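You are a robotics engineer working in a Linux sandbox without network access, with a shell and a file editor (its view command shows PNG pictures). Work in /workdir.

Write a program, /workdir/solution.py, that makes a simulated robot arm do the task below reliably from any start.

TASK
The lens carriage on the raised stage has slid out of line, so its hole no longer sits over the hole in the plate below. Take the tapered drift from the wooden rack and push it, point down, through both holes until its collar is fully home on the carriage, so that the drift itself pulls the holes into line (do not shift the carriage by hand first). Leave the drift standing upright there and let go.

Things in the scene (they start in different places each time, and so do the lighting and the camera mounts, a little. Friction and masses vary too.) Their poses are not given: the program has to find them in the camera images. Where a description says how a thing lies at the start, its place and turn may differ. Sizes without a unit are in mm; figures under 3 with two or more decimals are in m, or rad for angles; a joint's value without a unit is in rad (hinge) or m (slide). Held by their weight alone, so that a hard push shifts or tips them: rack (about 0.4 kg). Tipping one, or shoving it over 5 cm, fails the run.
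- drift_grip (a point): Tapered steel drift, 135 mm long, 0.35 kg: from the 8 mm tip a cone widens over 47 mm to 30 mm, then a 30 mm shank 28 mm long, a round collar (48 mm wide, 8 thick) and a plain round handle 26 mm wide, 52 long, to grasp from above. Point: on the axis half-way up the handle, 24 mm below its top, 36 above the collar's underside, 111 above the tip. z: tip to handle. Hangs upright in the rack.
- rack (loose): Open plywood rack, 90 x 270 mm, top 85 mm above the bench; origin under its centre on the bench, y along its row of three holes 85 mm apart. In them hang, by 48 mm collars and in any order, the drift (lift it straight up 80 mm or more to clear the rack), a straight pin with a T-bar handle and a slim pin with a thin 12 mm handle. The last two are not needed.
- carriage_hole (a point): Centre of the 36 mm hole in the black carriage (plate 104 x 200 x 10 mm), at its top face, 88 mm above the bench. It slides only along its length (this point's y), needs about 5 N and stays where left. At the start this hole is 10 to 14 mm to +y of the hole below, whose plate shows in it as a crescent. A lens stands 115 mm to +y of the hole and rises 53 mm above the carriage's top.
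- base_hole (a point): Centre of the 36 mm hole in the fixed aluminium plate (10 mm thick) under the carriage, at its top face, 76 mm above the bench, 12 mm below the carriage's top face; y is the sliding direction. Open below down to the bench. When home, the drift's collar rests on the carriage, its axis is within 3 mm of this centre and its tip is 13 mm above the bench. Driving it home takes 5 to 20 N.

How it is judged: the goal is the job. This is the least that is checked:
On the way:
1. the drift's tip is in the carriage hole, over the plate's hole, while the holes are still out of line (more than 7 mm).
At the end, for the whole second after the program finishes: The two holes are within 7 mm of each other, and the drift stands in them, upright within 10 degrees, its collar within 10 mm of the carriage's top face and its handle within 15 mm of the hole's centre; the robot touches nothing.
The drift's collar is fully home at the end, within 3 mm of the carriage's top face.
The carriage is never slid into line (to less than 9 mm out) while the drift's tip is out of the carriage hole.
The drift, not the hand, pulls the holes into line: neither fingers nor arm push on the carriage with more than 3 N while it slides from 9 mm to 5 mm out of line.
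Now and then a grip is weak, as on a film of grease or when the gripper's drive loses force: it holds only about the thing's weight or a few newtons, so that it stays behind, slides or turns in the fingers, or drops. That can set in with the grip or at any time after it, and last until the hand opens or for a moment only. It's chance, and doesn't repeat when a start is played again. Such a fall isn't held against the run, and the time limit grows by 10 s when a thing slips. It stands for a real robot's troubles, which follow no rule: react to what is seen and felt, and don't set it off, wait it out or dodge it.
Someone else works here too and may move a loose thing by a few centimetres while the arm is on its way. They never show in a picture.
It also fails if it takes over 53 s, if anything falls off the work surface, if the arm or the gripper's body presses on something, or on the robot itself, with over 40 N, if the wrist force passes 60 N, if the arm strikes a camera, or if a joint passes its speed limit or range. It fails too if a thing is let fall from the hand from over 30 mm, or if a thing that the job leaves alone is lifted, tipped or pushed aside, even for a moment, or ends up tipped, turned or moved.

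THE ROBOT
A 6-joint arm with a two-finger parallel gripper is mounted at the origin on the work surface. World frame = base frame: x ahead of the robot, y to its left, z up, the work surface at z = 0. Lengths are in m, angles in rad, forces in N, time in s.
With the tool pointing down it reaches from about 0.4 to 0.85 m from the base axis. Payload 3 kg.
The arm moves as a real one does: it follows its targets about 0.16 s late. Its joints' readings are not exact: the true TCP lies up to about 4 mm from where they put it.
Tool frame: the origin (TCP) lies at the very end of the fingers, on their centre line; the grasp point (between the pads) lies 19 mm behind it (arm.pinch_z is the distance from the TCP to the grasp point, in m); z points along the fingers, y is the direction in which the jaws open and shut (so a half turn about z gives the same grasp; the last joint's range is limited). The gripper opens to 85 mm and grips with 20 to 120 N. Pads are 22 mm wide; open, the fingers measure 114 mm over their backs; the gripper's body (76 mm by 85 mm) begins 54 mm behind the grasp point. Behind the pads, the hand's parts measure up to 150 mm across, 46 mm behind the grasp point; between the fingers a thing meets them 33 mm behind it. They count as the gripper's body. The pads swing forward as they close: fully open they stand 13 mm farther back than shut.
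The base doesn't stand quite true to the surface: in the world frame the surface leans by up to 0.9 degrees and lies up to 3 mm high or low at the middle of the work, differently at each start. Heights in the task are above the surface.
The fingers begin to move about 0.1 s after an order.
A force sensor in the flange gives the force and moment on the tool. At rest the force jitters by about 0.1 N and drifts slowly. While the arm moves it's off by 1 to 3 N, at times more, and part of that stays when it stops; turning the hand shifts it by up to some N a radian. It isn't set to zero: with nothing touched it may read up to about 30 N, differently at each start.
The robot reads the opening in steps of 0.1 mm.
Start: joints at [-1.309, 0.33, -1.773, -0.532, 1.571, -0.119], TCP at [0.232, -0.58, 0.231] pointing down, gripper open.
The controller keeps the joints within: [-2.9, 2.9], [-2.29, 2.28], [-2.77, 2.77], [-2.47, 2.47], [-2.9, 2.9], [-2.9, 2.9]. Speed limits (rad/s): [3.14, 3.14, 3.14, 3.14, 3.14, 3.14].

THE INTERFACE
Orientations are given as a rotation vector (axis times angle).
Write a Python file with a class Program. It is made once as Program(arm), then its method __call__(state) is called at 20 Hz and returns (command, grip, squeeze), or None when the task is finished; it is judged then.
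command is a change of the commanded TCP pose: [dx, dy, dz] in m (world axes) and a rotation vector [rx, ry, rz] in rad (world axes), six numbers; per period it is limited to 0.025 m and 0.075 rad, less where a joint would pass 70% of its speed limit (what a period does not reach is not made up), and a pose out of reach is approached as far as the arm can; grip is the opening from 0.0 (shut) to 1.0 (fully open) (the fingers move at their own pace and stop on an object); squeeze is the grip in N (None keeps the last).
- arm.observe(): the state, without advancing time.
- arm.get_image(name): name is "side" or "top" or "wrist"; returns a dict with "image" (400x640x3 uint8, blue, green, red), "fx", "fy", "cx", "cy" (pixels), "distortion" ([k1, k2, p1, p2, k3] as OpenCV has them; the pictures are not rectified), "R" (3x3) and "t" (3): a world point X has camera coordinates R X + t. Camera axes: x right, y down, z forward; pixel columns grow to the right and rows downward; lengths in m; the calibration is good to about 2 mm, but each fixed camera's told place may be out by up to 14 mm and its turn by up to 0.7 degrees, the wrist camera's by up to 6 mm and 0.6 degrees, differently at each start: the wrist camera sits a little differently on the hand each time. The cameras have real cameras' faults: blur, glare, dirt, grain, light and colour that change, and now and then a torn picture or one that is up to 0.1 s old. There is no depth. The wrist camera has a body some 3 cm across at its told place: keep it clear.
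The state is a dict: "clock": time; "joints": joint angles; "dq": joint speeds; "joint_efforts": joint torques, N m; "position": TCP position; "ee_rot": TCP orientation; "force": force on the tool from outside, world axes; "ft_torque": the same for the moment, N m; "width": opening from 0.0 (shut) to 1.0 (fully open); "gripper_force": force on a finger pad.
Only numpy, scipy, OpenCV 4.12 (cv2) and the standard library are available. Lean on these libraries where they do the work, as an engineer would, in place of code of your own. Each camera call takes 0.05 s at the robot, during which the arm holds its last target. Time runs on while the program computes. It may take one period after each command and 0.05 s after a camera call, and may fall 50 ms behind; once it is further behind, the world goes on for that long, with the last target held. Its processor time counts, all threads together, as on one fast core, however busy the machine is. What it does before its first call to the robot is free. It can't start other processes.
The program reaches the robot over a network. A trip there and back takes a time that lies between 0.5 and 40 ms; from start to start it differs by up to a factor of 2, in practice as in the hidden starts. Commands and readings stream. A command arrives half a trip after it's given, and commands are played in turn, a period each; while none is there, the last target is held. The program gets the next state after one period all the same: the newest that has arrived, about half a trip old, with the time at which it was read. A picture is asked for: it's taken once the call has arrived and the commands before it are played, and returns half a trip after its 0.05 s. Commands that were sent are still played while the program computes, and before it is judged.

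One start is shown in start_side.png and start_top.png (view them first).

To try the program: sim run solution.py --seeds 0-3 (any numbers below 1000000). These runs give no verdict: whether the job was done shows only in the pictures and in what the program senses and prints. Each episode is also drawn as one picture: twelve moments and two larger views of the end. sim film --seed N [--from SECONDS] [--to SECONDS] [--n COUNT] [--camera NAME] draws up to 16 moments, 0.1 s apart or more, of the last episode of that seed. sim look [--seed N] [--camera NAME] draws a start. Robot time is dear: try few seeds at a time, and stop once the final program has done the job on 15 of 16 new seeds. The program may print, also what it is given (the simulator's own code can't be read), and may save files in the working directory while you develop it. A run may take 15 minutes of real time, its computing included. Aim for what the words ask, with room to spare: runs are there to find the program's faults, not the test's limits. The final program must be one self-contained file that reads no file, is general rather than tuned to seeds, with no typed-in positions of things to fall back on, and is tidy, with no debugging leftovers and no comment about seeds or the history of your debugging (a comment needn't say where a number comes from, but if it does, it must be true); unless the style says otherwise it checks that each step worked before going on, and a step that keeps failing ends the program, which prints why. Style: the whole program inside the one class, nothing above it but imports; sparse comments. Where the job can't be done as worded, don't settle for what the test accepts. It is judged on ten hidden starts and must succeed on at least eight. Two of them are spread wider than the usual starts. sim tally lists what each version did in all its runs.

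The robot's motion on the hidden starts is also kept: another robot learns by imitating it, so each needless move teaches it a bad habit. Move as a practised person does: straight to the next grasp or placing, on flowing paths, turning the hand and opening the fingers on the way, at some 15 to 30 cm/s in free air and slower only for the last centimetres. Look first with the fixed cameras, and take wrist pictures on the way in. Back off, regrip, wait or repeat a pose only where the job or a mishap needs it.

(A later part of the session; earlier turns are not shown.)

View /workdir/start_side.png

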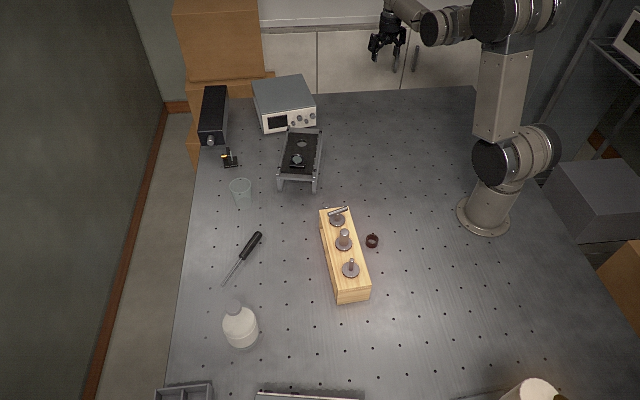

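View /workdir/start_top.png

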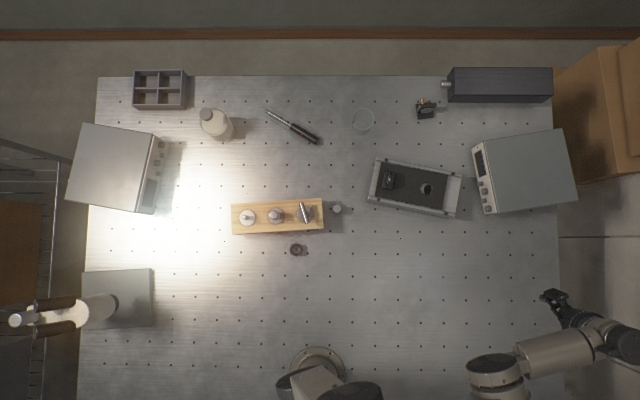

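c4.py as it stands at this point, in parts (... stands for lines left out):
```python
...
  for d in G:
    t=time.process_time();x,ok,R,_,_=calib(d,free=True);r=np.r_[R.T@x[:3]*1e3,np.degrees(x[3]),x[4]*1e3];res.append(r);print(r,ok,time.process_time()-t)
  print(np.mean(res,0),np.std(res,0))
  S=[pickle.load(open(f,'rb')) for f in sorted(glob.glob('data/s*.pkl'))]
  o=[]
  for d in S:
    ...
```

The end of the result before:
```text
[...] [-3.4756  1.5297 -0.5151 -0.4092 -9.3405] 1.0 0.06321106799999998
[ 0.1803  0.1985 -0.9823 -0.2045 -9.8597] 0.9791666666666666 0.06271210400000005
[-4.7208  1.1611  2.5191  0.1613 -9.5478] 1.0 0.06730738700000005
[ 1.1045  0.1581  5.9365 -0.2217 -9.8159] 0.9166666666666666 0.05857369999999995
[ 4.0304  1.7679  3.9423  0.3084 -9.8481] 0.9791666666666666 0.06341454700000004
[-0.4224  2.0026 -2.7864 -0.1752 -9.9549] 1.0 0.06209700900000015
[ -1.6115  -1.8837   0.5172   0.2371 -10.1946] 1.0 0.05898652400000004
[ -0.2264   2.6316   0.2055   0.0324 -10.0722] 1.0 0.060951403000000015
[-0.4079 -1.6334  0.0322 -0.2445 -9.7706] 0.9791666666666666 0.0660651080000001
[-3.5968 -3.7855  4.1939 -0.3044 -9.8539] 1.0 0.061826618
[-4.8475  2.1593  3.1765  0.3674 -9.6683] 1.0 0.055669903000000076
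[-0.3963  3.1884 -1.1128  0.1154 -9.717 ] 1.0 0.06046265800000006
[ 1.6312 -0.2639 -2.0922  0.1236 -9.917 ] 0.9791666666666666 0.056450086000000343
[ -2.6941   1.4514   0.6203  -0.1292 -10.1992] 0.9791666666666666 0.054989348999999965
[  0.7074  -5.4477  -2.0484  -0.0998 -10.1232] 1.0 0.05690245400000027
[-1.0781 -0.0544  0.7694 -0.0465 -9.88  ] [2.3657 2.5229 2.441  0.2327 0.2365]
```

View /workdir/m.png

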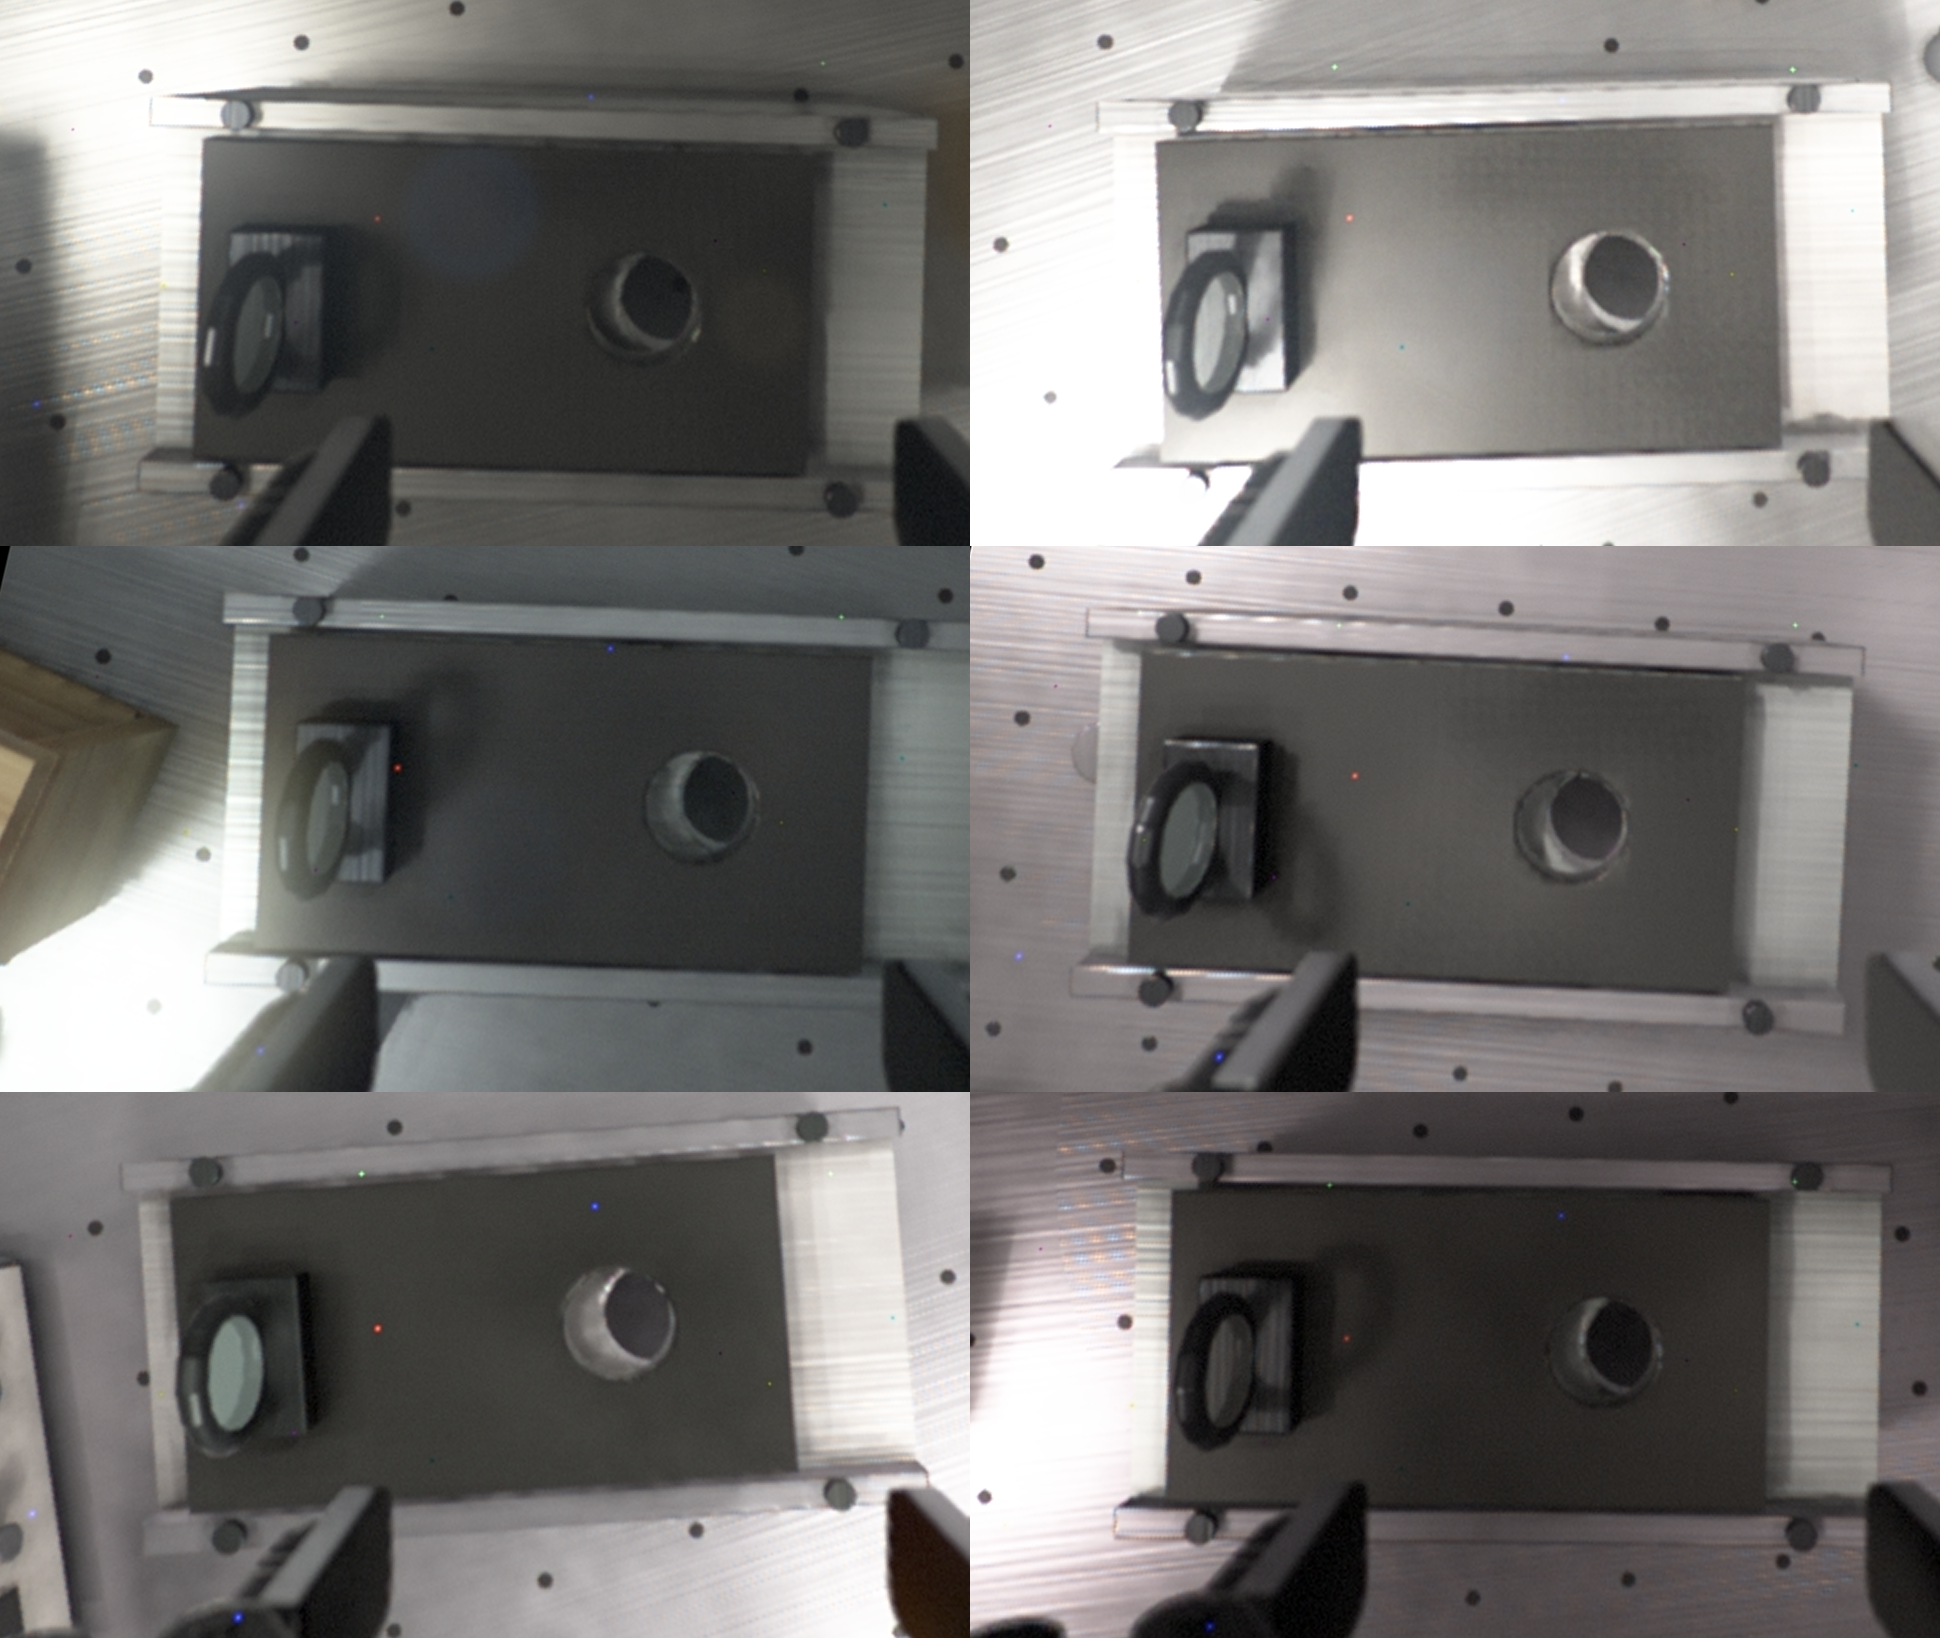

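```bash
cd /workdir; cat > solution.py <<'E'
import cv2
import numpy as np
from scipy.spatial.transform import Rotation


class Program:
    """Takes the drift from its rack and drives it home through carriage and plate."""

    DT = 0.05
    LAG = 0.16
    PICTURE_TIME = 0.06
    ACCEL = 0.7

    RACK_TOP = 0.085
    PITCH = 0.085
    CARRIAGE_TOP = 0.088
    HOLE_Y = -0.045  # from the carriage's centre
    # Along the drift, from its collar's underside
    TIP = -0.075
    COLLAR_TOP = 0.008
    HANDLE_TOP = 0.060
    GRIP = 0.014

    CLEAR = 0.168  # above the pins and the lens
    OPEN = 0.7
    SQUEEZE = 100.0
    HOME_FORCE = 24.0

    class Failed(Exception):
        pass

    def __init__(self, arm):
        cv2.setNumThreads(1)
        self.arm = arm
        self.templates = {}
        for kind in ("rack", "stage"):
            for degrees in range(-90, 90, 5):
                self.templates[kind, degrees] = self.template(kind, np.radians(degrees))
        self.steps = self.job()

    def __call__(self, state):
        self.state = state
        self.tcp = np.array(state["position"])
        try:
            return next(self.steps, None)
        except self.Failed as why:
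            print(f"Stopped: {why}")
            return None

    # ---- The job

    def job(self):
        self.target = self.tcp.copy()
        self.attitude = Rotation.from_rotvec(self.state["ee_rot"])
        self.velocity, self.spin = np.zeros(3), np.zeros(3)
        self.opening = 1.0
        self.ticks = 0
        self.held = None
        self.survey()
        yield from self.reach_drift()
        yield from self.grip()
        yield from self.carry()
        yield from self.drive()
        yield from self.let_go()

    def survey(self):
        self.calibrate()
        top = self.picture("top")
        self.rack = self.locate(top, "rack")[0]
        self.stage = np.r_[self.locate(top, "stage")[0], 0.012]
        self.rack_fixes, self.stage_fixes = [], []
        self.votes = np.zeros(3)

    def reach_drift(self):
        self.opening = self.OPEN
        slot = None
        while True:
            if self.rack_fixes:
                seat = self.drift
            else:
                seat = self.place(self.rack, [0, 0, self.RACK_TOP])
            away = np.linalg.norm((seat - self.target)[:2])
            off = np.linalg.norm((seat - self.tcp)[:2])
            sure = self.agree(self.rack_fixes, 0.002)
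            goal = seat + [0, 0, self.GRIP]
            if not sure or off > 0.006:
                goal[2] = seat[2] + self.HANDLE_TOP + 0.015 + min(0.09, 1.2 * away)
            above = self.tcp[2] - seat[2] - self.GRIP
            look = off < 0.3 and above > 0.015 and self.ticks % 3 == 0
            yield self.move(goal, self.rack[3], 0.28 if off > 0.3 else 0.2, look)
            if look:
                self.track_rack(self.picture("wrist"))
            if above < 0.002:
                self.seat = seat
                return

    def grip(self):
        self.opening = 0.0
        for _ in range(14):
            yield self.move(self.seat + [0, 0, self.GRIP], self.rack[3], 0.1)
        self.held = np.array([0, 0, self.tcp[2] - self.seat[2]])
        self.picture("wrist")

    def hole(self, share):
        """A point between the plate's hole (0) and the carriage's (1), level with the carriage."""
        return self.place(self.stage, [0, self.HOLE_Y + share * self.stage[4], self.CARRIAGE_TOP])

    def carry(self):
        drop = self.held[2] - self.TIP
        while self.tcp[2] - drop < self.seat[2] + 0.005:
            yield self.move([*self.seat[:2], self.CLEAR + drop + 0.01], self.rack[3], 0.22)
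        while True:
            entry = self.hole(0.4)
            away = np.linalg.norm((entry - self.target)[:2])
            off = np.linalg.norm((entry - self.tcp)[:2])
            goal = entry + [0, 0, drop]
            goal[2] = min(self.CLEAR + drop, goal[2] + 0.012 + 1.2 * away)
            if self.target[2] - drop < self.CLEAR - 0.02 and np.linalg.norm((self.seat - self.target)[:2]) < 0.05:
                way = (entry - self.seat)[:2]
                goal[:2] = self.seat[:2] + 0.035 * way / np.linalg.norm(way)
                goal[2] += 0.03
            look = self.ticks % 3 == 0
            yield self.move(goal, self.stage[3], 0.22, look)
            if look:
                self.track_stage(self.picture("wrist"))
            if off < 0.003 and self.agree(self.stage_fixes, 0.0015) and self.tcp[2] - goal[2] < 0.012:
                return

    def drive(self):
        zero = np.array(self.state["force"])
        while True:
            force = self.state["force"] - zero
            left = self.tcp[2] - self.held[2] - self.hole(0)[2]
            goal = self.hole(0.4 * np.clip((left - 0.035) / 0.03, 0, 1))
            goal[2] = self.target[2] - 0.01
            if force[2] > self.HOME_FORCE or left < -0.012 or np.linalg.norm(force[:2]) > 30:
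                break
            ahead = self.target[2] - self.held[2] - self.hole(0)[2]
            yield self.move(goal, self.stage[3], np.clip(2.0 * (ahead - 0.002), 0.008, 0.07))
        print("home", left, force)
        self.velocity[:] = 0
        goal = np.r_[self.target[:2], self.tcp[2]]
        for _ in range(3):
            yield self.move(goal, self.stage[3], 0.05)

    def let_go(self):
        self.opening = self.OPEN
        while self.state["width"] < 0.45:
            yield self.move(self.target, self.stage[3], 0.1)
        self.held = None
        goal = self.target + [0, 0, 0.08]
        while self.tcp[2] < goal[2] - 0.003:
            yield self.move(goal, self.stage[3], 0.2)
        self.track_stage(self.picture("wrist"))

    # ---- Motion

    def move(self, goal, yaw, speed, look=False):
        """One period toward the goal; a longer one if a picture is about to hold up the commands."""
        dt = self.DT + look * self.PICTURE_TIME
        self.ticks += 1
        self.velocity = self.steer(np.asarray(goal) - self.target, self.velocity, speed, self.ACCEL, dt)
        wanted = Rotation.from_euler("xz", [np.pi, yaw])
        self.spin = self.steer((wanted * self.attitude.inv()).as_rotvec(), self.spin, 0.65, 2.5, dt)
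        shift, turn = self.limit(self.velocity * dt, 0.0245), self.limit(self.spin * dt, 0.073)
        self.target = self.target + shift
        self.attitude = Rotation.from_rotvec(turn) * self.attitude
        return np.r_[shift, turn], self.opening, self.SQUEEZE

    def steer(self, error, velocity, speed, accel, dt):
        gap = np.linalg.norm(error)
        wanted = self.limit(error / 0.14, min(speed, np.sqrt(accel * gap)))
        return velocity + self.limit(wanted - velocity, accel * dt)

    @staticmethod
    def limit(vector, size):
        return vector * min(1.0, size / (np.linalg.norm(vector) + 1e-12))

    # ---- Seeing

    def picture(self, name):
        view = dict(self.arm.get_image(name))
        lab = cv2.cvtColor(cv2.medianBlur(view["image"], 3), cv2.COLOR_BGR2Lab)
        view["lab"] = cv2.GaussianBlur(lab.astype(np.float32), (0, 0), 0.8) * np.float32([1, 2, 2])
        view["free"] = np.zeros(lab.shape[:2], np.uint8)
        view["free"][3:-3, 3:-3] = 1
        if name == "wrist" and hasattr(self, "mount"):
            roll, shift = self.mount_error
            view["R"], view["t"] = roll @ view["R"], roll @ view["t"] + shift
            self.mask_hand(view)
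        return view

    def calibrate(self):
        """Finds how the wrist camera really sits, from the outlines of the open fingers."""
        view = self.picture("wrist")
        hand = Rotation.from_rotvec(self.state["ee_rot"]).as_matrix()
        told_r, told_t = view["R"] @ hand, view["R"] @ self.tcp + view["t"]
        edges, sign = [], []
        for s in (-1, 1):
            y, z = s * 0.0425, -0.0145
            edges += [self.line([0.01, y + s * 0.006, z], [0.01, y + s * 0.0015, z], 6),
                      self.line([0.008, y, z], [-0.008, y, z], 10),
                      self.line([-0.01, y, z - 0.004], [-0.01, y, z - 0.016], 8)]
            sign += [s] * 24
        edges, sign = np.concatenate(edges) @ told_r.T + told_t, np.array(sign)
        view.update(R=np.eye(3), t=np.zeros(3))
        shifts = self.lattice(np.arange(-9, 10), np.arange(-9, 10), [-5, 0, 5]) / 1000
        normal = self.outline(view, edges)[1]
        uv = self.project(view, edges[:, 0] + shifts[:, None])
        step = sign * (self.sample(view["lab"], uv + normal) - self.sample(view["lab"], uv - normal))[..., 0]
        start = shifts[(np.sign(step) * np.sqrt(abs(step))).sum(1).argmax()]
        x, share = self.fit(view, lambda x: edges @ self.turn(x[3]).T + x[:3], sign,
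                            [*start, 0], [0.004, 0.004, 0.004, 0.006], (5, 3, 2))
        roll = self.turn(x[3])
        self.mount_error = roll, x[:3]
        self.mount = {"R": roll @ told_r, "t": roll @ told_t + x[:3]}
        return x, share

    def mask_hand(self, view):
        hand = {**view, **self.mount}
        y = self.state["width"] * 0.0425 - 0.002
        z = 0.003 - 0.014 * self.state["width"] ** 2
        bodies = [self.lattice([-0.03, 0.035], [-0.08, 0.08], [-0.075])]
        for s in (-1, 1):
            bodies.append(np.r_[self.lattice([-0.013, 0.013], [s * y, s * (y + 0.013)], [z, -0.07]),
                                self.lattice([0.02], [s * (y + 0.04)], [z - 0.04, -0.08])])
        if self.held is not None:
            bodies.append(np.r_[self.ring(self.held, 0.027, 16)[:, 0], self.ring([0, 0, -0.05], 0.02, 8)[:, 0]])
        for body in bodies:
            cv2.fillConvexPoly(view["free"], cv2.convexHull(self.project(hand, body).astype(np.int32)), 0)

    def template(self, kind, yaw):
        """Plan view at 4 mm a cell: a pattern, and the cells that count."""
        x, y = np.mgrid[-42:43, -42:43] * 0.004
        u, v = abs(x * np.cos(yaw) + y * np.sin(yaw)), abs(y * np.cos(yaw) - x * np.sin(yaw))
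        if kind == "rack":
            counts = (u < 0.065) & (v < 0.155)
            pattern = (u < 0.045) & (v < 0.135) & (np.hypot(u, v) > 0.024) & (np.hypot(u, v - self.PITCH) > 0.024)
        else:
            counts = (u < 0.064) & (v < 0.118) & (np.hypot(u, v - 0.055) > 0.025)
            pattern = (u > 0.052) | (v > 0.1)
        return np.float32(pattern & counts), np.float32(counts)

    def locate(self, view, kind, near=None, radius=0.07):
        """Coarse pose [x, y, rise, yaw] of the rack or the carriage, and how well it matches."""
        if near is None:
            centre, span, angles = np.array([0.58, 0.0]), np.array([0.24, 0.46]), range(-90, 90, 5)
        else:
            middle = 5 * round(np.degrees(near[3]) / 5)
            centre, span, angles = near[:2], np.full(2, radius), range(middle - 10, middle + 11, 5)
        xs, ys = (c + 0.004 * np.arange(-n, n + 1) for c, n in zip(centre, (span / 0.004).astype(int) + 42))
        uv = self.project(view, self.lattice(xs, ys, [self.CARRIAGE_TOP])).reshape(len(xs), len(ys), 2)
        plan = self.sample(cv2.GaussianBlur(view["image"], (0, 0), 0.7), uv).astype(np.float32)
        free = self.sample(view["free"], uv).astype(np.float32)
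        if kind == "rack":
            value, floor = plan @ np.float32([-1, 0.3, 0.7]) / (plan.mean(2) + 20), 0.03
        else:
            value, floor = np.log(plan.max(2) + 10), 0.08
        value = (value - value.mean()) * free
        best, pose = -1.0, None
        for degrees in angles:
            pattern, counts = self.templates[kind, (degrees + 90) % 180 - 90]
            n, t, v, vv, tv = (cv2.matchTemplate(a, b, cv2.TM_CCORR) for a, b in (
                (free, counts), (free, pattern), (value, counts), (value * value, counts), (value, pattern)))
            n = np.maximum(n, 1)
            t, v = t / n, v / n
            spread = np.maximum(t - t * t, 0.1) * (np.maximum(vv / n - v * v, 0) + floor ** 2)
            score = (tv / n - t * v) / np.sqrt(spread) * np.sqrt(n / counts.sum())
            _, peak, _, (j, i) = cv2.minMaxLoc(score)
            if peak > best:
                best, pose = peak, np.array([xs[i + 42], ys[j + 42], 0, np.radians(degrees)])
        return pose, best

    def track_rack(self, view):
        pose, score = self.locate(view, "rack", self.rack)
        if score < 0.4:
            return
        seats = self.lattice([0], [-self.PITCH, 0, self.PITCH], [self.RACK_TOP])
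        edges = np.concatenate([self.box(0.045, 0.135, self.RACK_TOP, 10, 20)]
                               + [self.ring(seat + [0, 0, 0.004], 0.024, 16) for seat in seats])
        pose, share = self.fit(view, lambda x: self.place(x, edges), np.zeros(len(edges)),
                               pose, [0.01, 0.01, 0.004, 0.1], (8, 4, 2))
        if share < 0.4:
            return
        self.rack = pose
        tops = self.place(pose, seats) + [0, 0, self.HANDLE_TOP]
        found = [self.roundness(view, top, 0.0125) for top in tops]
        self.votes = 0.8 * self.votes + [score for score, _ in found]
        slot = self.votes.argmax()
        self.rack_fixes.append(found[slot][1] - [0, 0, self.HANDLE_TOP])
        self.drift = np.median(self.rack_fixes[-3:], axis=0) if len(self.rack_fixes) > 2 else self.rack_fixes[-1]
        return score, share, pose, [s for s, _ in found], found[slot][1] - tops[slot]

    def roundness(self, view, centre, radius):
        """How well a level circle shows near the centre (0 to 1), and where best."""
        shifts = self.lattice(np.arange(-6, 7), np.arange(-6, 7), [0]) * 0.0005
        edges = self.ring(centre, radius, 32)
        normal = self.outline(view, edges)[1]
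        uv = self.project(view, edges[:, 0] + shifts[:, None])
        across, along = (((self.sample(view["lab"], uv + d) - self.sample(view["lab"], uv - d)) ** 2).sum(-1)
                         for d in (normal, normal[:, ::-1] * [1, -1]))
        free = self.sample(view["free"], uv)
        score = (free * (across - along) / (across + along + 30)).mean(1)
        best = (score * (free * across ** 0.25).mean(1)).argmax()
        return score[best], centre + shifts[best]

    def track_stage(self, view):
        pose, score = self.locate(view, "stage", self.stage, 0.05)
        if score < 0.4:
            return
        top = self.CARRIAGE_TOP
        sliding = np.r_[self.box(0.0525, 0.1, top, 16, 16), self.ring([0, self.HOLE_Y, top], 0.018, 20)]
        fixed = np.concatenate([self.ring(screw, 0.005, 10) for screw in self.lattice([-0.06, 0.06], [-0.1, 0.1], [0.092])]
                               + [self.line([-0.045, y, 0.076], [0.045, y, 0.076], 8) for y in (-0.13, 0.13)])
        sign = np.repeat([1, 0, 1, 0], [64, 20, 40, 16])
        start = [*self.place(pose, [0, -0.012, 0])[:2], 0, pose[3], 0.012]
        pose, share = self.fit(view, lambda x: self.place(x, np.r_[sliding + [0, x[4], 0], fixed]), sign,
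                               start, [0.01, 0.01, 0.004, 0.1, 0.002], (8, 4, 2))
        if share < 0.4:
            return
        self.stage_fixes.append(pose)
        self.stage = np.median(self.stage_fixes[-3:], axis=0)
        return score, share, pose

    @staticmethod
    def agree(fixes, tolerance):
        return len(fixes) > 2 and np.linalg.norm((fixes[-1] - fixes[-2])[:2]) < tolerance

    def fit(self, view, model, sign, start, sigma, reaches):
        """Draws the edges model(x) onto the picture's; returns x and the share of them that fit.

        sign is 1 or -1 where an edge is known to get brighter or darker along its normal, else 0.
        """
        start, sigma = np.array(start, float), np.array(sigma, float)
        x, eye = np.zeros(len(start)), np.eye(len(start))
        for reach in reaches:
            edges = model(start + x * sigma)
            uv, normal = self.outline(view, edges)
            offsets = np.arange(-reach - 1.5, reach + 1.6, 0.5)
            profile = self.sample(view["lab"], uv[:, None] + offsets[:, None] * normal[:, None])
            step = profile[:, 4:] - profile[:, :-4]
            step = np.where(sign[:, None] == 0, np.linalg.norm(step, axis=-1), sign[:, None] * step[..., 0])
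            peaks = step[:, 1:-1].clip(0) * (step[:, 1:-1] >= np.maximum(step[:, 2:], step[:, :-2]))
            offsets = offsets[3:-3]
            pick = (np.sqrt(peaks) * np.exp(-0.5 * (offsets / reach) ** 2)).argmax(1)
            free = self.sample(view["free"], uv[None])[0]
            strength = free * np.minimum(peaks[np.arange(len(pick)), pick] / 8, 1)
            jacobian = np.stack([((self.project(view, model(start + (x + 0.01 * e) * sigma)[:, 0]) - uv)
                                  * normal).sum(1) / 0.01 for e in eye], 1)
            miss = offsets[pick]
            for scale in np.linspace(reach, max(0.8, reach / 4), 5):
                weighted = jacobian.T * strength / (1 + (miss / scale) ** 2)
                change = np.linalg.solve(weighted @ jacobian + eye, weighted @ offsets[pick] - x)
                miss = offsets[pick] - jacobian @ change
            x = x + change
        return start + x * sigma, ((abs(miss) < 1.2) & (strength > 0.35)).sum() / max(free.sum(), 0.6 * len(free))

    # ---- Geometry; an edge is a pair of points close together, which gives its direction

    @staticmethod
    def project(view, points):
        p = points @ view["R"].T + view["t"]
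        x, y = p[..., 0] / p[..., 2], p[..., 1] / p[..., 2]
        k1, k2, p1, p2, k3 = view["distortion"]
        r = np.minimum(x * x + y * y, 1.5)
        f = 1 + r * (k1 + r * (k2 + r * k3))
        u = x * f + 2 * p1 * x * y + p2 * (r + 2 * x * x)
        v = y * f + 2 * p2 * x * y + p1 * (r + 2 * y * y)
        return np.stack([u * view["fx"] + view["cx"], v * view["fy"] + view["cy"]], -1)

    def outline(self, view, edges):
        uv = self.project(view, edges)
        along = uv[:, 1] - uv[:, 0]
        along /= np.linalg.norm(along, axis=1, keepdims=True) + 1e-12
        return uv[:, 0], along[:, ::-1] * [-1, 1]

    @staticmethod
    def sample(image, uv):
        return cv2.remap(image, uv.astype(np.float32), None, cv2.INTER_LINEAR, borderMode=cv2.BORDER_REPLICATE)

    @staticmethod
    def turn(yaw):
        return Rotation.from_rotvec([0, 0, yaw]).as_matrix()

    def place(self, pose, points):
        return np.asarray(points) @ self.turn(pose[3]).T + pose[:3]

    @staticmethod
    def lattice(xs, ys, zs):
        return np.stack(np.meshgrid(xs, ys, zs, indexing="ij"), -1).reshape(-1, 3).astype(float)

    @staticmethod
    def line(a, b, count):
        shares = (np.arange(count)[:, None, None] + [[0.5], [0.51]]) / count
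        return a + shares * np.subtract(b, a)

    @staticmethod
    def ring(centre, radius, count):
        angles = 2 * np.pi * (np.arange(count)[:, None] + [0.5, 0.51]) / count
        return centre + radius * np.stack([np.cos(angles), np.sin(angles), 0 * angles], -1)

    def box(self, x, y, z, across, along):
        corners = [[-x, -y, z], [x, -y, z], [x, y, z], [-x, y, z], [-x, -y, z]]
        return np.concatenate([self.line(a, b, n) for a, b, n in zip(corners, corners[1:], [across, along] * 2)])
E
cat > off.py <<'E'
from u import *
import solution,time
class Arm:
    def get_image(s,n): return s.d[n]
def make(d):
    a=Arm();a.d=dict(d);p=solution.Program(a);p.state=d['st'];p.tcp=d['st']['position'];p.held=None
    return a,p
def fmt(r): return ' '.join(str(np.round(np.array(x,float),4)) for x in r) if r else '-'
if __name__=='__main__':
  S=[pickle.load(open(f,'rb')) for f in sorted(glob.glob('data/s*.pkl'))]
  for d in S:
    a,p=make(d);t=time.process_time();p.survey();print('survey',time.process_time()-t,p.rack,p.stage)
    for tag,st,im in d['ims']:
        a.d['wrist']=im;p.state=st;t=time.process_time()
        goal=p.rack if tag[0]=='r' else p.stage;dist=np.linalg.norm(st['position'][:2]-goal[:2])
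        if dist>.3 or tag=='r3':continue
        r=(p.track_rack if tag[0]=='r' else p.track_stage)(p.picture('wrist'))
        print(tag,'%.2f %.2f'%(dist,st['position'][2]),fmt(r),'%.3f'%(time.process_time()-t))
E
python3 off.py
```

```text
survey 0.7982123720000001 [ 0.584  -0.108   0.     -0.1745] [ 0.628   0.236   0.     -0.2618  0.012 ]
r 0.26 0.25 0.5041 0.5942 [ 0.5691 -0.1205 -0.0039 -0.1608] [-0.1199  0.0545  0.    ] [-0.003 -0.002  0.   ] 0.054
r 0.19 0.25 0.6281 0.6235 [ 0.5696 -0.1201 -0.0029 -0.1565] [-0.053   0.3788  0.    ] [0.0005 0.003  0.    ] 0.053
r 0.15 0.25 0.737 0.598 [ 0.5703 -0.1167  0.0018 -0.1558] [0.1577 0.778  0.0886] [0.0005 0.0005 0.    ] 0.053
r 0.11 0.26 0.8122 0.8519 [ 0.5714 -0.1132 -0.0003 -0.1541] [0.0646 0.7653 0.1551] [-0.001 -0.001  0.   ] 0.054
r 0.08 0.26 0.865 0.8519 [ 0.5718 -0.1136 -0.0001 -0.1556] [0.0016 0.6154 0.2673] [-0.001  -0.0005  0.    ] 0.053
r 0.05 0.26 0.8719 0.8241 [ 0.5724 -0.1139  0.0003 -0.1528] [0.0729 0.5286 0.2884] [-0.001  -0.0005  0.    ] 0.052
r 0.02 0.26 0.8646 0.8241 [ 0.5725 -0.114   0.0003 -0.1544] [-0.0677  0.5935  0.1585] [ 0.0005 -0.001   0.    ] 0.052
r 0.00 0.26 0.8511 0.8519 [ 0.5727 -0.1141  0.0002 -0.1544] [0.1031 0.6507 0.0796] [-0.001  0.     0.   ] 0.053
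r 0.01 0.26 0.8427 0.8241 [ 0.5729 -0.1142  0.0002 -0.1544] [0.0893 0.6739 0.0452] [-0.001   0.0005  0.    ] 0.052
r 0.01 0.26 0.8431 0.8333 [ 0.5729 -0.1142  0.0002 -0.1535] [0.1752 0.6438 0.0512] [-0.001  0.     0.   ] 0.054
r 0.01 0.26 0.8435 0.8519 [ 0.5729 -0.1142  0.0003 -0.1541] [0.1535 0.6631 0.0503] [-0.001  0.     0.   ] 0.053
r2 0.01 0.26 0.8374 0.8333 [ 0.5729 -0.1142  0.0001 -0.1529] [0.1138 0.6447 0.0561] [-0.001  0.     0.   ] 0.054
r2 0.01 0.23 0.7932 0.7379 [ 0.5731 -0.114   0.0003 -0.1535] [0.0756 0.6985 0.0448] [-0.001  0.     0.   ] 0.052
r2 0.01 0.19 0.7043 0.6813 [ 0.5732 -0.1137 -0.0001 -0.157 ] [0.2509 0.7673 0.0761] [ 0.    -0.001  0.   ] 0.050
r2 0.01 0.18 0.6875 0.6977 [ 0.5733 -0.1136 -0.0003 -0.1582] [0.2163 0.8157 0.0468] [ 0.    -0.001  0.   ] 0.052
r2 0.01 0.18 0.6885 0.6047 [ 0.5732 -0.1136 -0.0004 -0.1575] [0.2292 0.8226 0.0497] [ 0.    -0.001  0.   ] 0.053
c 0.27 0.26 0.5794 0.4524 [ 0.6093  0.2059  0.0079 -0.2193  0.0077] 0.047
c 0.20 0.26 0.6269 0.5119 [ 0.6095  0.2045  0.0073 -0.2213  0.0117] 0.049
c 0.15 0.26 - 0.051
c 0.10 0.26 0.5782 0.4265 [ 0.6104  0.2189 -0.0006 -0.2431  0.0032] 0.048
c 0.06 0.26 0.6295 0.5 [ 0.6111  0.2192  0.001  -0.2398  0.0042] 0.048
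c 0.05 0.26 - 0.045
c 0.03 0.26 - 0.047
c 0.03 0.26 - 0.047
c 0.03 0.26 - 0.045
c2 0.03 0.26 - 0.046
c2 0.03 0.22 - 0.046
c2 0.03 0.20 0.682 0.5047 [ 0.6142  0.2176 -0.0022 -0.2431  0.0066] 0.049
c2 0.03 0.20 0.6874 0.4722 [ 0.6141  0.2172 -0.0026 -0.2414  0.0069] 0.046
survey 0.645921741 [ 0.672  -0.084   0.      0.1745] [ 0.528   0.18    0.     -0.3491  0.012 ]
r 0.26 0.25 0.4051 0.4321 [ 0.6456 -0.0878  0.0008  0.2177] [-0.0435  0.      0.    ] [-0.003 -0.003  0.   ] 0.056
r 0.19 0.25 0.5242 0.4179 [ 0.6582 -0.0852  0.0031  0.1693] [0.1727 0.2136 0.    ] [-0.0015  0.002   0.    ] 0.039
r 0.16 0.25 0.6872 0.6023 [ 0.6632 -0.0834  0.006   0.2173] [0.5814 0.036  0.116 ] [ 0.001 -0.001  0.   ] 0.039
r 0.12 0.26 0.7506 0.9038 [ 0.664  -0.0832  0.0037  0.2223] [0.6549 0.0898 0.0997] [0.0015 0.001  0.    ] 0.048
r 0.09 0.26 0.7952 0.9259 [ 0.6643 -0.0835  0.0033  0.2243] [0.6301 0.2143 0.2329] [-0.0015 -0.001   0.    ] 0.056
r 0.06 0.26 0.7963 0.8796 [ 0.6643 -0.0838  0.003   0.2248] [0.7134 0.3253 0.2294] [-0.001 -0.001  0.   ] 0.058
r 0.03 0.26 0.7634 0.8241 [ 0.6646 -0.0837  0.0035  0.225 ] [0.7892 0.3476 0.0494] [-0.0005 -0.001   0.    ] 0.043
r 0.01 0.26 0.7151 0.8426 [ 0.6646 -0.0838  0.0034  0.2266] [0.8238 0.3624 0.0333] [ 0.    -0.001  0.   ] 0.040
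r 0.01 0.26 0.6864 0.7407 [ 0.665  -0.084   0.0023  0.221 ] [ 0.8576  0.29   -0.0076] [ 0.    -0.001  0.   ] 0.043
r 0.01 0.26 0.6708 0.4907 [ 0.6663 -0.084   0.0021  0.1985] [0.8654 0.2936 0.0132] [ 0.0005 -0.0005  0.    ] 0.053
r 0.01 0.26 0.6665 0.787 [ 0.6647 -0.0839  0.0028  0.225 ] [0.8789 0.1623 0.0176] [ 0.    -0.001  0.   ] 0.059
r2 0.01 0.26 0.6669 0.6019 [ 0.6652 -0.0841  0.0018  0.2166] [0.8835 0.1768 0.0084] [ 0.    -0.001  0.   ] 0.059
r2 0.01 0.23 0.6125 0.466 [ 0.6666 -0.0846  0.0023  0.1923] [0.8868 0.1459 0.0031] [0.0015 0.0005 0.    ] 0.048
r2 0.01 0.19 - 0.036
r2 0.01 0.18 - 0.036
r2 0.01 0.18 - 0.035
c 0.29 0.26 - 0.035
c 0.26 0.26 - 0.039
c 0.22 0.26 - 0.044
c 0.17 0.26 - 0.050
c 0.13 0.26 0.4592 0.6559 [ 0.5172  0.1653  0.0037 -0.2816  0.0107] 0.048
c 0.08 0.26 0.6161 0.6796 [ 0.5193  0.1671  0.0101 -0.2822  0.0057] 0.055
c 0.05 0.26 0.6643 0.4806 [ 0.516   0.1664  0.004  -0.314   0.0106] 0.045
c 0.03 0.26 0.7006 0.5299 [ 0.5176  0.1671  0.004  -0.2872  0.0103] 0.037
c 0.03 0.26 0.7052 0.562 [ 0.5176  0.1668  0.0034 -0.2939  0.0107] 0.037
c 0.03 0.26 0.7053 0.562 [ 0.5176  0.1668  0.0034 -0.2941  0.0107] 0.038
c2 0.03 0.26 0.6974 0.5333 [ 0.5179  0.1665  0.0037 -0.2956  0.0106] 0.045
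c2 0.03 0.22 0.6582 0.5328 [ 0.5183  0.168   0.0081 -0.294   0.007 ] 0.044
c2 0.03 0.20 0.6126 0.6154 [ 0.5188  0.1666  0.0045 -0.2791  0.01  ] 0.059
c2 0.03 0.20 0.603 0.4911 [ 0.5172  0.1673  0.0052 -0.3022  0.0096] 0.051
survey 0.6617788860000005 [ 0.52    0.148   0.     -0.0873] [ 0.592  -0.16    0.      0.2618  0.012 ]
r 0.27 0.25 0.5174 0.7407 [ 0.5306  0.1299  0.0029 -0.1029] [0.3089 0.     0.    ] [0.0005 0.003  0.    ] 0.058
r 0.21 0.25 0.6307 0.7333 [ 0.5313  0.1302  0.002  -0.1022] [0.1009 0.5756 0.    ] [ 0.0015 -0.002   0.    ] 0.065
r 0.17 0.25 0.7581 0.8889 [ 0.532   0.1304  0.0032 -0.1028] [0.0114 0.8353 0.    ] [ 0.001  -0.0025  0.    ] 0.043
r 0.13 0.25 0.8476 0.7619 [ 0.5325  0.13    0.0018 -0.1006] [0.1567 0.8033 0.0183] [ 0.001  -0.0005  0.    ] 0.043
r 0.09 0.26 0.8852 0.8333 [ 0.533   0.13    0.0014 -0.1029] [0.0007 0.7006 0.0887] [0.0015 0.     0.    ] 0.043
r 0.06 0.26 0.8978 0.8796 [ 0.5334  0.13    0.0015 -0.1026] [0.1662 0.6235 0.2229] [0.0015 0.0005 0.    ] 0.042
r 0.04 0.26 0.9025 0.8704 [ 0.5336  0.1299  0.0011 -0.1038] [-0.0369  0.5976  0.0476] [0.0015 0.0015 0.    ] 0.043
r 0.02 0.26 0.9 0.8889 [ 0.5338  0.1296  0.0014 -0.1047] [-0.0896  0.6201 -0.0462] [-0.0005 -0.001   0.    ] 0.055
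r 0.02 0.26 0.8966 0.8796 [ 0.534   0.1295  0.001  -0.1048] [-0.0271  0.6453  0.0389] [-0.0005  0.0005  0.    ] 0.058
r 0.02 0.26 0.8931 0.8611 [ 0.534   0.1294  0.0009 -0.1041] [0.0148 0.6657 0.0895] [0. 0. 0.] 0.071
r 0.02 0.26 0.8923 0.8704 [ 0.534   0.1294  0.0012 -0.1046] [0.0129 0.6364 0.083 ] [0.    0.001 0.   ] 0.055
r 0.02 0.26 0.8919 0.8519 [ 0.5341  0.1295  0.001  -0.1042] [0.0221 0.6361 0.0846] [0.    0.001 0.   ] 0.063
r2 0.02 0.26 0.8876 0.9074 [ 0.5341  0.1294  0.0012 -0.1031] [0.0282 0.6498 0.0945] [ 0.001 -0.001  0.   ] 0.057
r2 0.02 0.23 0.8668 0.6944 [ 0.5339  0.1291  0.001  -0.1057] [ 0.1571  0.6147 -0.041 ] [ 0.001  -0.0005  0.    ] 0.043
r2 0.02 0.19 0.8049 0.787 [ 0.5344  0.1293  0.0008 -0.1045] [ 0.2101  0.6726 -0.0193] [0.001  0.0005 0.    ] 0.042
r2 0.02 0.18 0.7917 0.7379 [ 0.5345  0.1292  0.0007 -0.1043] [0.1863 0.7142 0.0294] [0.0015 0.0005 0.    ] 0.042
r2 0.02 0.18 0.7959 0.6311 [ 0.5344  0.1291  0.0008 -0.1041] [0.1927 0.7116 0.0401] [0.0015 0.0005 0.    ] 0.042
c 0.28 0.26 - 0.037
c 0.25 0.26 0.5531 0.4405 [ 0.6111 -0.1849  0.0132  0.2728  0.0144] 0.043
c 0.24 0.27 0.6567 0.5833 [ 0.6122 -0.1917  0.0058  0.2737  0.0158] 0.049
c 0.19 0.27 0.7104 0.663 [ 0.6111 -0.1932  0.0049  0.2668  0.015 ] 0.051
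c 0.15 0.27 0.7659 0.6212 [ 0.6093 -0.1947 -0.0003  0.2726  0.0127] 0.064
c 0.10 0.27 0.78 0.6071 [ 0.6087 -0.1951 -0.0003  0.2701  0.0128] 0.048
c 0.06 0.27 0.7946 0.6071 [ 0.6083 -0.195  -0.0001  0.2701  0.0127] 0.044
c 0.03 0.26 0.7923 0.6214 [ 0.6072 -0.1953 -0.0003  0.2763  0.0127] 0.064
c 0.01 0.26 0.7743 0.5857 [ 0.607  -0.1953 -0.0003  0.2748  0.0128] 0.051
c 0.01 0.26 0.7571 0.5643 [ 0.6073 -0.195   0.0001  0.2753  0.0126] 0.038
c 0.01 0.26 0.7576 0.5929 [ 0.6068 -0.1953 -0.0002  0.2778  0.0128] 0.037
c2 0.01 0.26 0.7496 0.5714 [ 0.6075 -0.1951 -0.      0.2725  0.0128] 0.038
c2 0.01 0.22 0.7224 0.5583 [ 0.6063 -0.1953  0.0002  0.2755  0.0126] 0.038
c2 0.01 0.20 0.7042 0.6552 [ 0.6085 -0.1946  0.0001  0.2708  0.0126] 0.038
c2 0.01 0.20 0.6974 0.4483 [ 0.6116 -0.2035 -0.0054  0.2792  0.0149] 0.037
survey 0.6733688150000008 [ 0.552   0.236   0.     -0.3491] [ 0.58   -0.176   0.      0.0873  0.012 ]
r 0.30 0.25 - 0.033
r 0.25 0.25 0.4312 0.4795 [ 0.5267  0.17   -0.0006 -0.3441] [0.0188 0.4062 0.    ] [-0.003 -0.003  0.   ] 0.042
r 0.14 0.25 - 0.037
r 0.10 0.25 - 0.037
r 0.06 0.26 0.6401 0.4536 [ 0.5572  0.2436 -0.001  -0.3556] [0.7255 0.1518 0.0572] [-0.003   0.0025  0.    ] 0.042
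r 0.11 0.26 0.7656 0.7524 [ 0.5567  0.2454  0.0017 -0.3746] [0.7395 0.2041 0.1605] [-0.001  -0.0005  0.    ] 0.042
r 0.08 0.26 0.7896 0.8519 [ 0.557   0.2454  0.0012 -0.3757] [0.6991 0.0298 0.205 ] [-0.001  0.     0.   ] 0.043
r 0.06 0.26 0.8076 0.8611 [ 0.557   0.2454  0.0008 -0.3731] [0.7234 0.1071 0.3202] [-0.001   0.0005  0.    ] 0.042
r 0.04 0.26 0.8152 0.8426 [ 0.5572  0.2454  0.0004 -0.374 ] [0.717  0.1858 0.1466] [-0.001  0.     0.   ] 0.042
r 0.02 0.26 0.8219 0.8333 [ 0.5573  0.2455  0.0001 -0.3731] [0.7414 0.3312 0.1163] [-0.001   0.0005  0.    ] 0.052
r 0.02 0.26 0.8232 0.8611 [ 0.5573  0.2453  0.0002 -0.3714] [0.7353 0.4013 0.1263] [-0.001  0.001  0.   ] 0.049
r 0.01 0.26 0.8238 0.8981 [ 0.5573  0.2454  0.0003 -0.3705] [0.7428 0.404  0.1015] [-0.0005  0.001   0.    ] 0.065
r 0.01 0.26 0.8234 0.8889 [ 0.5573  0.2454  0.0002 -0.3718] [0.7248 0.4066 0.0925] [-0.001   0.0005  0.    ] 0.070
r2 0.01 0.26 0.8183 0.8796 [ 0.5574  0.2453  0.0003 -0.3725] [0.7168 0.3921 0.0813] [-0.0005  0.001   0.    ] 0.054
r2 0.01 0.23 0.7759 0.8365 [ 0.5575  0.2453  0.0001 -0.3728] [0.721  0.2909 0.1224] [-0.0005  0.      0.    ] 0.054
r2 0.01 0.19 0.6917 0.6842 [ 0.5576  0.2453  0.0003 -0.3711] [0.5698 0.0914 0.2455] [ 0.0005 -0.0005  0.    ] 0.072
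r2 0.01 0.18 0.6834 0.6932 [ 0.5577  0.2453  0.0001 -0.3717] [0.4927 0.0873 0.2653] [-0.001  0.001  0.   ] 0.056
r2 0.01 0.18 0.6837 0.6897 [ 0.5576  0.2453  0.0001 -0.3721] [0.486  0.108  0.2562] [-0.001   0.0015  0.    ] 0.042
c 0.29 0.26 - 0.038
c 0.24 0.26 0.6282 0.5357 [ 0.5823 -0.1749  0.0093  0.0499  0.0132] 0.039
c 0.19 0.26 0.7049 0.5652 [ 0.5797 -0.178   0.0018  0.0468  0.0111] 0.038
c 0.15 0.26 0.8052 0.5814 [ 0.5783 -0.1792 -0.0019  0.0484  0.0097] 0.039
c 0.10 0.26 0.817 0.5786 [ 0.5778 -0.1791 -0.0011  0.0527  0.0094] 0.038
c 0.06 0.26 0.8202 0.5857 [ 0.5803 -0.1801  0.0049  0.0536  0.0097] 0.039
c 0.02 0.26 0.8052 0.6324 [ 0.5801 -0.1814  0.0072  0.0543  0.0099] 0.039
c 0.01 0.26 0.7869 0.5448 [ 0.5798 -0.182   0.0075  0.0562  0.0098] 0.041
c 0.03 0.26 0.7654 0.55 [ 0.5777 -0.1791 -0.0006  0.0494  0.0096] 0.036
c 0.04 0.26 0.7642 0.5643 [ 0.5783 -0.1792 -0.0008  0.0495  0.0098] 0.043
c 0.04 0.26 0.7638 0.5929 [ 0.5787 -0.1791 -0.0005  0.0511  0.0097] 0.051
c 0.04 0.26 0.764 0.6 [ 0.5786 -0.179  -0.0005  0.0498  0.0096] 0.051
c2 0.04 0.26 0.7623 0.6429 [ 0.5789 -0.1791 -0.0005  0.049   0.0096] 0.058
c2 0.04 0.22 0.7276 0.6723 [ 0.5794 -0.1793 -0.0005  0.0535  0.0097] 0.053
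c2 0.04 0.20 0.73 0.717 [ 0.5796 -0.1792 -0.0004  0.0525  0.0096] 0.052
c2 0.04 0.20 0.7325 0.7453 [ 0.5797 -0.1795 -0.0003  0.0516  0.0098] 0.050
survey 0.7340327710000007 [ 0.58   -0.22    0.     -0.4363] [ 0.628   0.288   0.     -0.2618  0.012 ]
r 0.29 0.25 0.4344 0.4321 [ 0.5895 -0.2239  0.0063 -0.4013] [0.0316 0.     0.    ] [-0.002  -0.0005  0.    ] 0.057
r 0.25 0.25 0.5921 0.8642 [ 0.5906 -0.223   0.0052 -0.3979] [0.249 0.    0.   ] [-0.003  0.002  0.   ] 0.055
r 0.20 0.25 0.6509 0.9221 [ 0.5912 -0.2233  0.0054 -0.3956] [0.0037 0.1886 0.    ] [-0.003 -0.003  0.   ] 0.056
r 0.16 0.25 0.7534 0.7755 [ 0.5917 -0.2236  0.0048 -0.3968] [0.3478 0.1005 0.1384] [-0.003 -0.002  0.   ] 0.055
r 0.12 0.26 0.8073 0.8056 [ 0.592  -0.2244  0.0038 -0.3957] [0.368  0.0472 0.6048] [0.003 0.002 0.   ] 0.055
r 0.08 0.26 0.8226 0.8611 [ 0.5923 -0.225   0.0037 -0.3969] [0.283  0.1337 0.7036] [ 0.0005 -0.002   0.    ] 0.056
r 0.05 0.26 0.8347 0.8241 [ 0.5924 -0.2255  0.0034 -0.3959] [0.2936 0.1805 0.8318] [ 0.001 -0.001  0.   ] 0.059
r 0.03 0.26 0.8443 0.9074 [ 0.5925 -0.226   0.0034 -0.397 ] [0.2277 0.091  0.7563] [ 0.001  -0.0005  0.    ] 0.053
r 0.02 0.26 0.8509 0.8889 [ 0.5926 -0.2262  0.0035 -0.3972] [0.1087 0.0053 0.7669] [ 0.0015 -0.0005  0.    ] 0.063
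r 0.02 0.26 0.8523 0.8426 [ 0.5927 -0.2263  0.0036 -0.3966] [0.0854 0.0607 0.7418] [ 0.0015 -0.0005  0.    ] 0.057
r 0.02 0.26 0.8535 0.8519 [ 0.5926 -0.2262  0.0037 -0.3967] [0.0853 0.0632 0.7625] [ 0.001  -0.0005  0.    ] 0.057
r2 0.02 0.26 0.8519 0.8796 [ 0.5928 -0.2263  0.0037 -0.3967] [0.0619 0.0458 0.7633] [ 0.001  -0.0005  0.    ] 0.056
r2 0.01 0.23 0.826 0.8056 [ 0.5928 -0.2264  0.0034 -0.3972] [0.1166 0.0233 0.8031] [ 0.0015 -0.0005  0.    ] 0.060
r2 0.01 0.19 0.7524 0.7767 [ 0.5931 -0.2264  0.0034 -0.397 ] [0.2881 0.0266 0.8113] [ 0.001 -0.001  0.   ] 0.056
r2 0.02 0.18 0.7403 0.7822 [ 0.593  -0.2265  0.0034 -0.3979] [0.3268 0.0594 0.8304] [ 0.001 -0.001  0.   ] 0.058
r2 0.02 0.18 0.739 0.7525 [ 0.593  -0.2265  0.0034 -0.3971] [0.314  0.0354 0.8123] [ 0.001 -0.001  0.   ] 0.057
c 0.29 0.26 - 0.051
c 0.24 0.26 0.6149 0.4405 [ 0.6322  0.2727 -0.0108 -0.2412  0.0095] 0.050
c 0.18 0.26 0.6626 0.6071 [ 0.6332  0.2706  0.002  -0.2434  0.0078] 0.051
c 0.14 0.26 0.713 0.5701 [ 0.6331  0.2731  0.0007 -0.2537  0.0131] 0.052
c 0.10 0.26 0.7881 0.7398 [ 0.6316  0.2732  0.0002 -0.2397  0.0133] 0.056
c 0.07 0.26 0.825 0.7836 [ 0.6324  0.2732  0.0006 -0.2417  0.0129] 0.058
c 0.05 0.26 0.8482 0.7778 [ 0.6326  0.273   0.0008 -0.2414  0.0129] 0.053
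c 0.04 0.26 0.8543 0.7721 [ 0.6329  0.2729  0.0008 -0.2427  0.013 ] 0.053
c 0.03 0.26 0.8568 0.8162 [ 0.633   0.2729  0.0009 -0.2427  0.013 ] 0.052
c 0.03 0.26 0.8558 0.8088 [ 0.6329  0.2729  0.0008 -0.2427  0.013 ] 0.050
c2 0.03 0.26 0.852 0.7556 [ 0.633   0.2729  0.001  -0.2429  0.013 ] 0.057
c2 0.03 0.22 0.8237 0.6935 [ 0.633   0.2731  0.0007 -0.2421  0.0126] 0.050
c2 0.03 0.20 0.7858 0.7232 [ 0.6329  0.2728  0.0012 -0.2429  0.013 ] 0.058
c2 0.03 0.20 0.7839 0.7232 [ 0.6329  0.2727  0.0012 -0.2416  0.0131] 0.058
survey 0.7573428209999999 [ 0.528   0.144   0.     -0.2618] [ 0.496  -0.264   0.     -0.1745  0.012 ]
r 0.27 0.25 0.4296 0.4167 [ 0.5238  0.14    0.0048 -0.2103] [0.2734 0.     0.    ] [-0.0005  0.0005  0.    ] 0.056
r 0.22 0.25 0.5795 0.5909 [ 0.5253  0.1414  0.0041 -0.2144] [0.2441 0.0369 0.    ] [0.0025 0.003  0.    ] 0.058
r 0.18 0.25 0.687 0.7831 [ 0.5261  0.1414  0.0048 -0.2141] [0.0423 0.3251 0.    ] [-0.003  0.003  0.   ] 0.067
r 0.14 0.25 0.7403 0.7255 [ 0.5267  0.1415  0.0033 -0.2155] [0.1142 0.1832 0.5511] [ 0.001 -0.003  0.   ] 0.054
r 0.10 0.26 0.7816 0.7407 [ 0.5271  0.1411  0.0031 -0.2158] [ 0.0985 -0.0223  0.8178] [ 0.0005 -0.001   0.    ] 0.060
r 0.07 0.26 0.7922 0.8333 [ 0.5277  0.1409  0.0026 -0.2161] [-0.0591  0.189   0.8094] [ 0.001  -0.0005  0.    ] 0.056
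r 0.05 0.26 0.8037 0.8426 [ 0.528   0.1408  0.0023 -0.2167] [-0.0871  0.261   0.776 ] [ 0.0015 -0.001   0.    ] 0.060
r 0.03 0.26 0.807 0.8519 [ 0.5283  0.1409  0.0024 -0.2155] [-0.2011  0.2727  0.7829] [ 0.001 -0.001  0.   ] 0.059
r 0.01 0.26 0.8161 0.8611 [ 0.5285  0.1408  0.0021 -0.215 ] [-0.0993  0.2786  0.7254] [ 0.001 -0.001  0.   ] 0.056
r 0.00 0.26 0.8146 0.8333 [ 0.5285  0.1406  0.0018 -0.2155] [-0.0334  0.3065  0.6771] [0.0015 0.     0.    ] 0.057
r 0.00 0.26 0.8151 0.8519 [ 0.5286  0.1406  0.0021 -0.2167] [0.0114 0.3232 0.6086] [ 0.0005 -0.002   0.    ] 0.059
r 0.00 0.26 0.8139 0.8333 [ 0.5285  0.1407  0.002  -0.2172] [0.0109 0.3116 0.6283] [ 0.0005 -0.002   0.    ] 0.055
r2 0.00 0.26 0.8089 0.8241 [ 0.5286  0.1407  0.0022 -0.2158] [-0.0055  0.3063  0.7422] [0. 0. 0.] 0.061
r2 0.00 0.23 0.746 0.8529 [ 0.5285  0.1407  0.0017 -0.2152] [-0.0207  0.2278  0.709 ] [ 0.0005 -0.002   0.    ] 0.057
r2 0.00 0.19 0.6784 0.5465 [ 0.5296  0.1406  0.0012 -0.202 ] [0.1979 0.1605 0.5952] [-0.0015 -0.0015  0.    ] 0.057
r2 0.00 0.18 0.6703 0.6941 [ 0.5287  0.141   0.0016 -0.215 ] [0.1732 0.1033 0.5092] [-0.0025 -0.0015  0.    ] 0.060
r2 0.00 0.18 0.6639 0.7059 [ 0.5287  0.141   0.0018 -0.2146] [0.1649 0.0902 0.5247] [-0.0015 -0.002   0.    ] 0.051
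c 0.28 0.26 0.4536 0.4405 [ 0.503  -0.2748  0.0081 -0.127   0.0129] 0.053
c 0.25 0.26 0.5765 0.4762 [ 0.5018 -0.2812  0.0068 -0.1301  0.0162] 0.054
c 0.20 0.26 0.6461 0.6207 [ 0.5009 -0.2833  0.0024 -0.1306  0.0146] 0.051
c 0.16 0.26 0.698 0.623 [ 0.4984 -0.2849 -0.0034 -0.1287  0.0126] 0.051
c 0.11 0.26 0.7402 0.5714 [ 0.4985 -0.2846 -0.004  -0.1246  0.0116] 0.051
c 0.07 0.26 0.7423 0.5929 [ 0.4976 -0.2843 -0.0039 -0.1201  0.0116] 0.052
c 0.03 0.26 0.7597 0.6618 [ 0.4959 -0.2837 -0.0029 -0.1159  0.0114] 0.056
c 0.01 0.26 0.7621 0.6489 [ 0.4957 -0.2838 -0.0024 -0.1162  0.0116] 0.057
c 0.02 0.26 0.7648 0.5564 [ 0.4965 -0.284  -0.0029 -0.1174  0.0118] 0.056
c 0.03 0.26 0.7572 0.5896 [ 0.4959 -0.2838 -0.0027 -0.117   0.0117] 0.055
c 0.03 0.26 0.759 0.6119 [ 0.4958 -0.2837 -0.0026 -0.1157  0.0116] 0.052
c 0.03 0.26 0.7571 0.6119 [ 0.4958 -0.2837 -0.0025 -0.1161  0.0116] 0.053
c2 0.03 0.26 0.752 0.6136 [ 0.4986 -0.2842 -0.0028 -0.1239  0.0118] 0.054
c2 0.03 0.22 0.7405 0.6796 [ 0.4989 -0.2841 -0.0028 -0.1189  0.0117] 0.054
c2 0.03 0.20 - 0.053
c2 0.03 0.20 0.7005 0.4059 [ 0.4999 -0.2842 -0.0009 -0.1557  0.0102] 0.057
```

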